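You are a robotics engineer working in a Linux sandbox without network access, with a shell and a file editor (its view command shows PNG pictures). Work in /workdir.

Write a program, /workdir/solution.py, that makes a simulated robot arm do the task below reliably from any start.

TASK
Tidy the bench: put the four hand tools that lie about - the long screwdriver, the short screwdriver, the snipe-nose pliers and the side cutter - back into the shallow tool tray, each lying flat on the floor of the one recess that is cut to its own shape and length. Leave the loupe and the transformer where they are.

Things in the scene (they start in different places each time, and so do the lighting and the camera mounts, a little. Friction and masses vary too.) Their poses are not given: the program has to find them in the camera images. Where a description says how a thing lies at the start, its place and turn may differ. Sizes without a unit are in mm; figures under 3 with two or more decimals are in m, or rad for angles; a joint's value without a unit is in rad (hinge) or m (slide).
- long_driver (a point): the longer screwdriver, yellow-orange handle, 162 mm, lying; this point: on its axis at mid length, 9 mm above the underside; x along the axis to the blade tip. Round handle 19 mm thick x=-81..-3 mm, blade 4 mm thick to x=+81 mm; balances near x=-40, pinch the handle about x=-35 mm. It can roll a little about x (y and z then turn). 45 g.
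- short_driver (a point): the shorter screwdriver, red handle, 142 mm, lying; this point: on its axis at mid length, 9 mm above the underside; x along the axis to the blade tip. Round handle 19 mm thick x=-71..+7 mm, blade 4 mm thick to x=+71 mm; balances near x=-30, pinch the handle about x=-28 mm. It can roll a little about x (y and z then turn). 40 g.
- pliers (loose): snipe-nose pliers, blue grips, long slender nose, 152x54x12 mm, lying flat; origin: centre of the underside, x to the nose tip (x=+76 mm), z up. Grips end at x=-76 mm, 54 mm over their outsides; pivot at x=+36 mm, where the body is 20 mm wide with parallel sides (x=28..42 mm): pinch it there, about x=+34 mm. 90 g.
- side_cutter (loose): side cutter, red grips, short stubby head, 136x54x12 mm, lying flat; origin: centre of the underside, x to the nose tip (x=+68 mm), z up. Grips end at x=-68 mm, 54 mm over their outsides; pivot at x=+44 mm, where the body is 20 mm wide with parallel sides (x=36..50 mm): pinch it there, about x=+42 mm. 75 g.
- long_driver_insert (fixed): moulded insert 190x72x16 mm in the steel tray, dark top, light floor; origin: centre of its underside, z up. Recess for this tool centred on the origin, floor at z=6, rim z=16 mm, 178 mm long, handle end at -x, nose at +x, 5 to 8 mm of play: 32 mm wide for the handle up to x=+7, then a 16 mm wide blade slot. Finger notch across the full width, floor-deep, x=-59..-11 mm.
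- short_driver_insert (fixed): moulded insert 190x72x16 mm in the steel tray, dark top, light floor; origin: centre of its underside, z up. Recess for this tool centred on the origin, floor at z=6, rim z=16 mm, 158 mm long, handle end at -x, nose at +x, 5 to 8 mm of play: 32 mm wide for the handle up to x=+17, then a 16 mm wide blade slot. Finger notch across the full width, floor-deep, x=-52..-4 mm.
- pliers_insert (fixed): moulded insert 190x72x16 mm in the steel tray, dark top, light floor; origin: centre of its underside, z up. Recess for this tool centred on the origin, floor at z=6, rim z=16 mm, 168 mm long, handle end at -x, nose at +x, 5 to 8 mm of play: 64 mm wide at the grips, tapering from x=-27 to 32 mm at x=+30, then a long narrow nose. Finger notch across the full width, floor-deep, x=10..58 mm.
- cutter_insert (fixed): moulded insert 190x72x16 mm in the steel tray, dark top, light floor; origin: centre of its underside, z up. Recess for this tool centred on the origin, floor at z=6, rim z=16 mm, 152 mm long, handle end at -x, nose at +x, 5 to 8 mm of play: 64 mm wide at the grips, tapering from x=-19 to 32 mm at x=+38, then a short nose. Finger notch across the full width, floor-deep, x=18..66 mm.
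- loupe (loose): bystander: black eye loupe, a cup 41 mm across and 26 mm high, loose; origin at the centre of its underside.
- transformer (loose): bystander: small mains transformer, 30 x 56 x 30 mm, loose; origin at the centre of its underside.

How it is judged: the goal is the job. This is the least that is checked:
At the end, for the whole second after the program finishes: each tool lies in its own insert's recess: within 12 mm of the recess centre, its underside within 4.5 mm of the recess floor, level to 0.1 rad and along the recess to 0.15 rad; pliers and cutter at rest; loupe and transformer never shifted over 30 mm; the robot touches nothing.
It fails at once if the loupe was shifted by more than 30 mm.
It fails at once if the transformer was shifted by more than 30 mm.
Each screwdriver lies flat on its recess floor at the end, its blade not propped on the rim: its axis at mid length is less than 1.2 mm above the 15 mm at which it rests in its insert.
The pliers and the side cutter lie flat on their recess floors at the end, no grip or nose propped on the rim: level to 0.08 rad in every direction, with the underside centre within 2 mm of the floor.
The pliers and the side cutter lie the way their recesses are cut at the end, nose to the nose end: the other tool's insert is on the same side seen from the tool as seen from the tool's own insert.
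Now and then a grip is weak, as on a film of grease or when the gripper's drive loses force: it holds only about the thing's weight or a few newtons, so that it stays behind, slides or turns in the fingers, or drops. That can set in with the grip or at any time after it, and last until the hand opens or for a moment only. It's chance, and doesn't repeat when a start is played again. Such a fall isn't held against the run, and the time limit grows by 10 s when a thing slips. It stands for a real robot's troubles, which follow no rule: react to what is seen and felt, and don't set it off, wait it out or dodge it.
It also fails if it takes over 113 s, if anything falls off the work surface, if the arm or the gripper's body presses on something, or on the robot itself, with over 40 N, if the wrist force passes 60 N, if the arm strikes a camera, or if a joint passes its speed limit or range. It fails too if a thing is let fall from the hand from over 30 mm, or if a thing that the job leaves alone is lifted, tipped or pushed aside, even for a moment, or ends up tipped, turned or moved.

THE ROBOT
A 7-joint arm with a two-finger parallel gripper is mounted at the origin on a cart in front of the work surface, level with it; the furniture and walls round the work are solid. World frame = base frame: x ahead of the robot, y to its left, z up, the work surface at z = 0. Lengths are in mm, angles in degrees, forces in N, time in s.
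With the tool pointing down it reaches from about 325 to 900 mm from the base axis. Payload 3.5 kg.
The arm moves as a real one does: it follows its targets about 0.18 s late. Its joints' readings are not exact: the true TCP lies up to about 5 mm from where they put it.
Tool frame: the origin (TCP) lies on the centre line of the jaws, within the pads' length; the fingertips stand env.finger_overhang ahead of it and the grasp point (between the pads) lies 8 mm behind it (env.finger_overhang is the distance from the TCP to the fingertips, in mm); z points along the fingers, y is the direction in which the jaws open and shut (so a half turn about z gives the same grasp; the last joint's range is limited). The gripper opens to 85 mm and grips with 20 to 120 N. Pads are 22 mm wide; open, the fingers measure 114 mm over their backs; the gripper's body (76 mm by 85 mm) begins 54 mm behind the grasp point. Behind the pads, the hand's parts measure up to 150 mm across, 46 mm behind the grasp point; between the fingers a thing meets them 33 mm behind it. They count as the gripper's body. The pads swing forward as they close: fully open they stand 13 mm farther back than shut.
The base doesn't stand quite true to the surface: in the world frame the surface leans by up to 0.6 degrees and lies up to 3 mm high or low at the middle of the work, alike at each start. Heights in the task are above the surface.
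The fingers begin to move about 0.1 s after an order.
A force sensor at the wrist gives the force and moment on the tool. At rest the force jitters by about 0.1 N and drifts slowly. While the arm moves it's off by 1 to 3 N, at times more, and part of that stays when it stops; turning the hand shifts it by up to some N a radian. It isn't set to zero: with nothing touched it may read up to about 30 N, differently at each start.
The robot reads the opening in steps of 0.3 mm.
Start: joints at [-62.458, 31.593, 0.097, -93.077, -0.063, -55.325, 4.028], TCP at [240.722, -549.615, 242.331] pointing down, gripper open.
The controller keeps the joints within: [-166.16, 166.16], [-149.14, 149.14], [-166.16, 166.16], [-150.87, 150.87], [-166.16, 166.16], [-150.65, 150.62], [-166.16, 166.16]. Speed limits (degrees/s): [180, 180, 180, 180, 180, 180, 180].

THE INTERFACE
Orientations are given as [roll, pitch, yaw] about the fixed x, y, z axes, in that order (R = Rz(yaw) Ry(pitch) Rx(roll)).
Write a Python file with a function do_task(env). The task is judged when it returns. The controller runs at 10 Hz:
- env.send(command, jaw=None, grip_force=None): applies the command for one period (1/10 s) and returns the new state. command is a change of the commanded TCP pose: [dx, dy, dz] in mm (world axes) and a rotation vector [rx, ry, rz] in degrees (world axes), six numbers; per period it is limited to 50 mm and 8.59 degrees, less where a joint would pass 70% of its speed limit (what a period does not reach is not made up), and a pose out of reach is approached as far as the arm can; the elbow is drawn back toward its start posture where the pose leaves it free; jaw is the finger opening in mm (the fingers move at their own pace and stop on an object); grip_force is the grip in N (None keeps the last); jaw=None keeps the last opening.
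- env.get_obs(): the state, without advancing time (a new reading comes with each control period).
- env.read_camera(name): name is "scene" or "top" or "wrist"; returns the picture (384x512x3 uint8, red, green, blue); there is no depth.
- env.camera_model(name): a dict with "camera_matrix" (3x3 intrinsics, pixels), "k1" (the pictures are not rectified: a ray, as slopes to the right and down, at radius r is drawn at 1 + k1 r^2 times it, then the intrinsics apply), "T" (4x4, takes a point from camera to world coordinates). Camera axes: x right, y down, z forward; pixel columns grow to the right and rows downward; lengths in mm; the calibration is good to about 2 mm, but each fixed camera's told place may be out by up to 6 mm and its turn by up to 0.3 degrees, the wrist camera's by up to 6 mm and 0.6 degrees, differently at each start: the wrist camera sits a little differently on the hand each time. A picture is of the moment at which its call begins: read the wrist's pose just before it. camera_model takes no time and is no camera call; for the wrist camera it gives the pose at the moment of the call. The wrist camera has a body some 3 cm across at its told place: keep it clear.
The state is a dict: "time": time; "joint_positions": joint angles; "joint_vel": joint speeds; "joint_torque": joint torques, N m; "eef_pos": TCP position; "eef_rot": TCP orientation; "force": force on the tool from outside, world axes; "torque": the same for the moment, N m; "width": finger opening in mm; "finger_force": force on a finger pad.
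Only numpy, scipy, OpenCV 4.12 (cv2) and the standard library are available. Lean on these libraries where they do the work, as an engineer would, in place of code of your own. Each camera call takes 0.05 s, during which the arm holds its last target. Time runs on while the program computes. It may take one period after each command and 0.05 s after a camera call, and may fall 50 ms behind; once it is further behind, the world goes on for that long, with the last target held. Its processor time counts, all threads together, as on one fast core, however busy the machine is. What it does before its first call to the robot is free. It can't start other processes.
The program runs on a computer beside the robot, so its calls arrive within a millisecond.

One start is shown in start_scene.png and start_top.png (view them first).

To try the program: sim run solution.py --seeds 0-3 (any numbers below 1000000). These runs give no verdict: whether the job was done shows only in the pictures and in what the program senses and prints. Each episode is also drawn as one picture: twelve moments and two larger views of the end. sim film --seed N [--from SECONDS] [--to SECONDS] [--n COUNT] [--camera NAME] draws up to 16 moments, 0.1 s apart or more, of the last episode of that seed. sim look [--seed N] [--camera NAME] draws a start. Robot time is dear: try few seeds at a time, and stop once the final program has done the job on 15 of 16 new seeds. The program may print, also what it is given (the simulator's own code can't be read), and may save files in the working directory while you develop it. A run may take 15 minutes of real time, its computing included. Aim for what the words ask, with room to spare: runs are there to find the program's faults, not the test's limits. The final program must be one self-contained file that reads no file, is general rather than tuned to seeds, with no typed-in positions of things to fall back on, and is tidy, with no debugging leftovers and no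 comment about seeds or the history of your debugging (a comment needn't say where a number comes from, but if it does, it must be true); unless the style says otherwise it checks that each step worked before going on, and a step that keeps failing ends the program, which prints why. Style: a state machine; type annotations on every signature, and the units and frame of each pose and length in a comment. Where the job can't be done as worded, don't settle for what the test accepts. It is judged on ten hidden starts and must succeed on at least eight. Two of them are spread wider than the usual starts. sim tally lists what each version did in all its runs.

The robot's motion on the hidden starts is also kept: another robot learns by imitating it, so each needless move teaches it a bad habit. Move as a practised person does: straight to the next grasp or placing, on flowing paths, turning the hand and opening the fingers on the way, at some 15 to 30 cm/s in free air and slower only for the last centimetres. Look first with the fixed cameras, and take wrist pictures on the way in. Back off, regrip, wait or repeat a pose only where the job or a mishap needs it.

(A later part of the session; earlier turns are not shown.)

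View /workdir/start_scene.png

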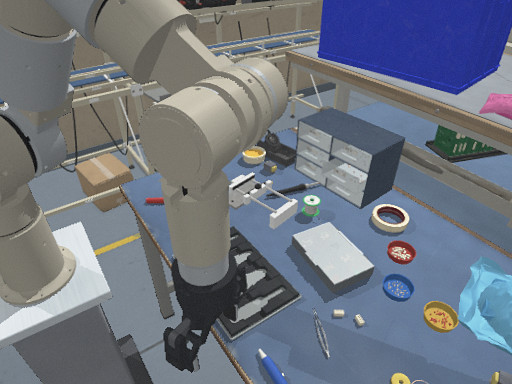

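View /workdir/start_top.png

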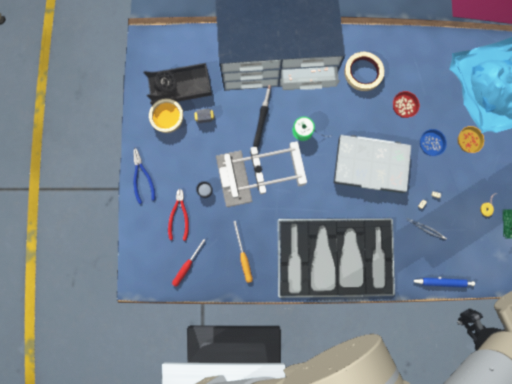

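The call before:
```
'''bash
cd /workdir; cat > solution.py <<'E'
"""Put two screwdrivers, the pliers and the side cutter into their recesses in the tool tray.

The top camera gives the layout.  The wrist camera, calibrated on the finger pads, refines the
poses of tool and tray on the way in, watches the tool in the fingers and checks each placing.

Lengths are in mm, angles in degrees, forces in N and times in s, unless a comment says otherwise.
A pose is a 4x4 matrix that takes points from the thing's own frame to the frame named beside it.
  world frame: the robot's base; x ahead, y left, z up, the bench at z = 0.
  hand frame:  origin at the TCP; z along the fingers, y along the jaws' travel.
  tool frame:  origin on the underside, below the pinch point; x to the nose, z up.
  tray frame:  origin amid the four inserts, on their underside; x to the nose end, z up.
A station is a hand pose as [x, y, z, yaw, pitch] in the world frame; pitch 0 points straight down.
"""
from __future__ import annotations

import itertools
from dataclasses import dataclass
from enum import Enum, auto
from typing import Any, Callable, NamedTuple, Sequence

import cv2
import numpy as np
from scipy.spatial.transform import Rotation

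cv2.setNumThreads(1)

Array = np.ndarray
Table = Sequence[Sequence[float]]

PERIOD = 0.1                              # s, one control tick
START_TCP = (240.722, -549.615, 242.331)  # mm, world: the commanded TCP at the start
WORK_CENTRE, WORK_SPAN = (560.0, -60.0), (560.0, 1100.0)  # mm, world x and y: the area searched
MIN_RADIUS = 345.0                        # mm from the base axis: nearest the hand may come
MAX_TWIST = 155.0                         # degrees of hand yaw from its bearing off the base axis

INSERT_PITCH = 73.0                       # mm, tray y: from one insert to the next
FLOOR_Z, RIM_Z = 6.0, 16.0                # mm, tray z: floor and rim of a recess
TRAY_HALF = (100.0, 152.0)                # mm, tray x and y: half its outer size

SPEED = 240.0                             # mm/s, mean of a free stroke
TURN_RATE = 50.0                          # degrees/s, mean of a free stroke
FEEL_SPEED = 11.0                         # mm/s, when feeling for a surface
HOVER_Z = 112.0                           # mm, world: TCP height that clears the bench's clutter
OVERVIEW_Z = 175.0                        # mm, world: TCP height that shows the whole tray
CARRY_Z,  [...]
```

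View /workdir/m.png

```text
0 1.0 ['si', 'sh', 'lo', 'pl'] [0.95 1.   0.98 1.  ] [(0.0, 38.0), (0.0, 38.0), (0.0, 38.0), (0.0, 38.0)] [0.26 0.19 0.03 0.04]
1 0.99 ['lo', 'sh', 'pl', 'si'] [1.   0.86 0.98 1.  ] [(0.0, 38.0), (0.0, 38.0), (0.0, 38.0), (0.0, 38.0)] [0.23 0.18 0.03 0.04]
2 0.9 ['si', 'lo', 'pl', 'sh'] [0.82 0.88 0.97 0.98] [(0.0, 38.0), (0.0, 38.0), (0.0, 38.0), (0.0, 38.0)] [0.22 0.17 0.02 0.04]
3 0.99 ['pl', 'si', 'lo', 'sh'] [0.9  0.91 0.98 0.98] [(0.0, 38.0), (0.0, 38.0), (0.0, 38.0), (0.0, 38.0)] [0.24 0.17 0.02 0.04]
4 1.0 ['pl', 'lo', 'sh', 'si'] [1.   1.   0.98 1.  ] [(0.0, 38.0), (0.0, 90.0), (0.0, 38.0), (0.0, 38.0)] [0.24 0.15 0.02 0.04]
5 0.75 ['sh', 'pl', 'si', 'lo'] [0.85 0.89 0.96 0.98] [(0.0, 38.0), (0.0, 38.0), (0.0, 38.0), (0.0, 38.0)] [0.23 0.14 0.02 0.04]
6 0.89 ['si', 'lo', 'sh', 'pl'] [0.97 0.95 0.97 0.98] [(0.0, 38.0), (0.0, 38.0), (0.0, 38.0), (0.0, 38.0)] [0.22 0.14 0.02 0.04]
7 1.0 ['lo', 'si', 'pl', 'sh'] [0.99 1.   0.99 1.  ] [(0.0, 38.0), (0.0, 38.0), (0.0, 38.0), (0.0, 38.0)] [0.22 0.15 0.02 0.06]
8 0.94 ['pl', 'si', 'lo', 'sh'] [1.   0.98 0.96 0.98] [(0.0, 38.0), (0.0, 38.0), (0.0, 38.0), (0.0, 38.0)] [0.26 0.17 0.03 0.04]
9 0.9 ['si', 'pl', 'sh', 'lo'] [0.84 0.86 0.97 0.98] [(0.0, 38.0), (0.0, 38.0), (0.0, 90.0), (0.0, 38.0)] [0.24 0.14 0.02 0.04]
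10 0.69 ['pl', 'si', 'lo', 'sh'] [0.9  0.94 0.97 0.98] [(0.0, 38.0), (0.0, 38.0), (0.0, 38.0), (0.0, 38.0)] [0.23 0.14 0.02 0.04]
11 0.97 ['sh', 'pl', 'lo', 'si'] [0.86 0.86 0.98 1.  ] [(0.0, 38.0), (0.0, 38.0), (0.0, 38.0), (0.0, 38.0)] [0.23 0.16 0.02 0.04]
12 0.7 ['si', 'sh', 'pl', 'lo'] [0.95 1.   0.96 0.98] [(0.0, 38.0), (0.0, 38.0), (0.0, 38.0), (0.0, 38.0)] [0.22 0.16 0.02 0.04]
13 1.0 ['si', 'lo', 'sh', 'pl'] [1.   1.   0.98 1.  ] [(0.0, 38.0), (0.0, 38.0), (0.0, 38.0), (0.0, 38.0)] [0.24 0.13 0.02 0.04]
14 0.99 ['sh', 'si', 'lo', 'pl'] [1.   0.92 0.98 1.  ] [(0.0, 38.0), (0.0, 38.0), (0.0, 38.0), (0.0, 38.0)] [0.23 0.16 0.02 0.06]
15 0.98 ['lo', 'si', 'sh', 'pl'] [1.   0.85 0.98 1.  ] [(0.0, 38.0), (0.0, 38.0), (0.0, 38.0), (0.0, 38.0)] [0.25 0.13 0.02 0.04]
16 0.9 ['pl', 'sh', 'si', 'lo'] [1.   1.   0.97 0.98] [(0.0, 38.0), (0.0, 38.0), (0.0, 38.0), (0.0, 38.0)] [0.21 0.17 0.02 0.05]
17 0.98 ['pl', 'sh', 'lo', 'si'] [0.99 1.   0.98 1.  ] [(0.0, 38.0), (0.0, 38.0), (0.0, 38.0), (0.0, 38.0)] [0.24 0.13 0.02 0.04]
18 0.86 ['pl', 'si', 'lo', 'sh'] [0.89 0.97 0.96 0.98] [(0.0, 38.0), (0.0, 38.0), (0.0, 38.0), (0.0, 38.0)] [0.24 0.15 0.02 0.05]
19 0.84 ['lo', 'si', 'sh', 'pl'] [0.88 0.92 0.96 0.98] [(0.0, 38.0), (0.0, 38.0), (0.0, 38.0), (0.0, 38.0)] [0.24 0.16 0.02 0.04]
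20 0.7 ['si', 'sh', 'lo', 'pl'] [0.99 0.86 0.98 1.  ] [(0.0, 38.0), (0.0, 38.0), (0.0, 38.0), (0.0, 38.0)] [0.23 0.15 0.02 0.04]
21 0.69 ['si', 'sh', 'lo', 'pl'] [0.95 0.98 0.98 0.98] [(0.0, 38.0), (0.0, 38.0), (0.0, 38.0), (0.0, 38.0)] [0.23 0.16 0.02 0.05]
22 0.71 ['lo', 'si', 'sh', 'pl'] [0.95 0.95 0.97 0.98] [(0.0, 38.0), (0.0, 38.0), (0.0, 38.0), (0.0, 38.0)] [0.25 0.18 0.02 0.04]
23 0.74 ['si', 'pl', 'lo', 'sh'] [0.81 0.95 0.96 0.98] [(0.0, 38.0), (0.0, 38.0), (0.0, 38.0), (0.0, 38.0)] [0.24 0.16 0.02 0.04]
24 0.96 ['pl', 'lo', 'si', 'sh'] [0.93 1.   0.97 1.  ] [(0.0, 38.0), (0.0, 38.0), (0.0, 38.0), (0.0, 38.0)] [0.22 0.15 0.02 0.04]
25 0.69 ['lo', 'si', 'pl', 'sh'] [0.86 0.92 0.96 0.98] [(0.0, 38.0), (0.0, 38.0), (0.0, 38.0), (0.0, 38.0)] [0.23 0.14 0.02 0.04]
26 0.99 ['sh', 'si', 'pl', 'lo'] [0.92 0.91 0.96 0.98] [(0.0, 38.0), (0.0, 38.0), (0.0, 38.0), (0.0, 38.0)] [0.21 0.15 0.02 0.04]
27 0.7 ['si', 'pl', 'lo', 'sh'] [0.85 0.91 0.97 0.98] [(0.0, 38.0), (0.0, 38.0), (0.0, 38.0), (0.0, 38.0)] [0.21 0.14 0.02 0.04]
28 1.0 ['sh', 'lo', 'si', 'pl'] [0.92 0.94 0.98 1.  ] [(0.0, 38.0), (0.0, 38.0), (0.0, 38.0), (0.0, 38.0)] [0.25 0.18 0.03 0.04]
29 0.96 ['lo', 'si', 'sh', 'pl'] [1.   1.   0.96 0.98] [(0.0, 38.0), (0.0, 38.0), (0.0, 38.0), (0.0, 38.0)] [0.24 0.16 0.02 0.04]
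/workdir/solution.py:483: RuntimeWarning: overflow encountered in multiply
  return cv2.distanceTransform((~mask).astype(np.uint8), cv2.DIST_L2, 3) * self.grid.cell
```

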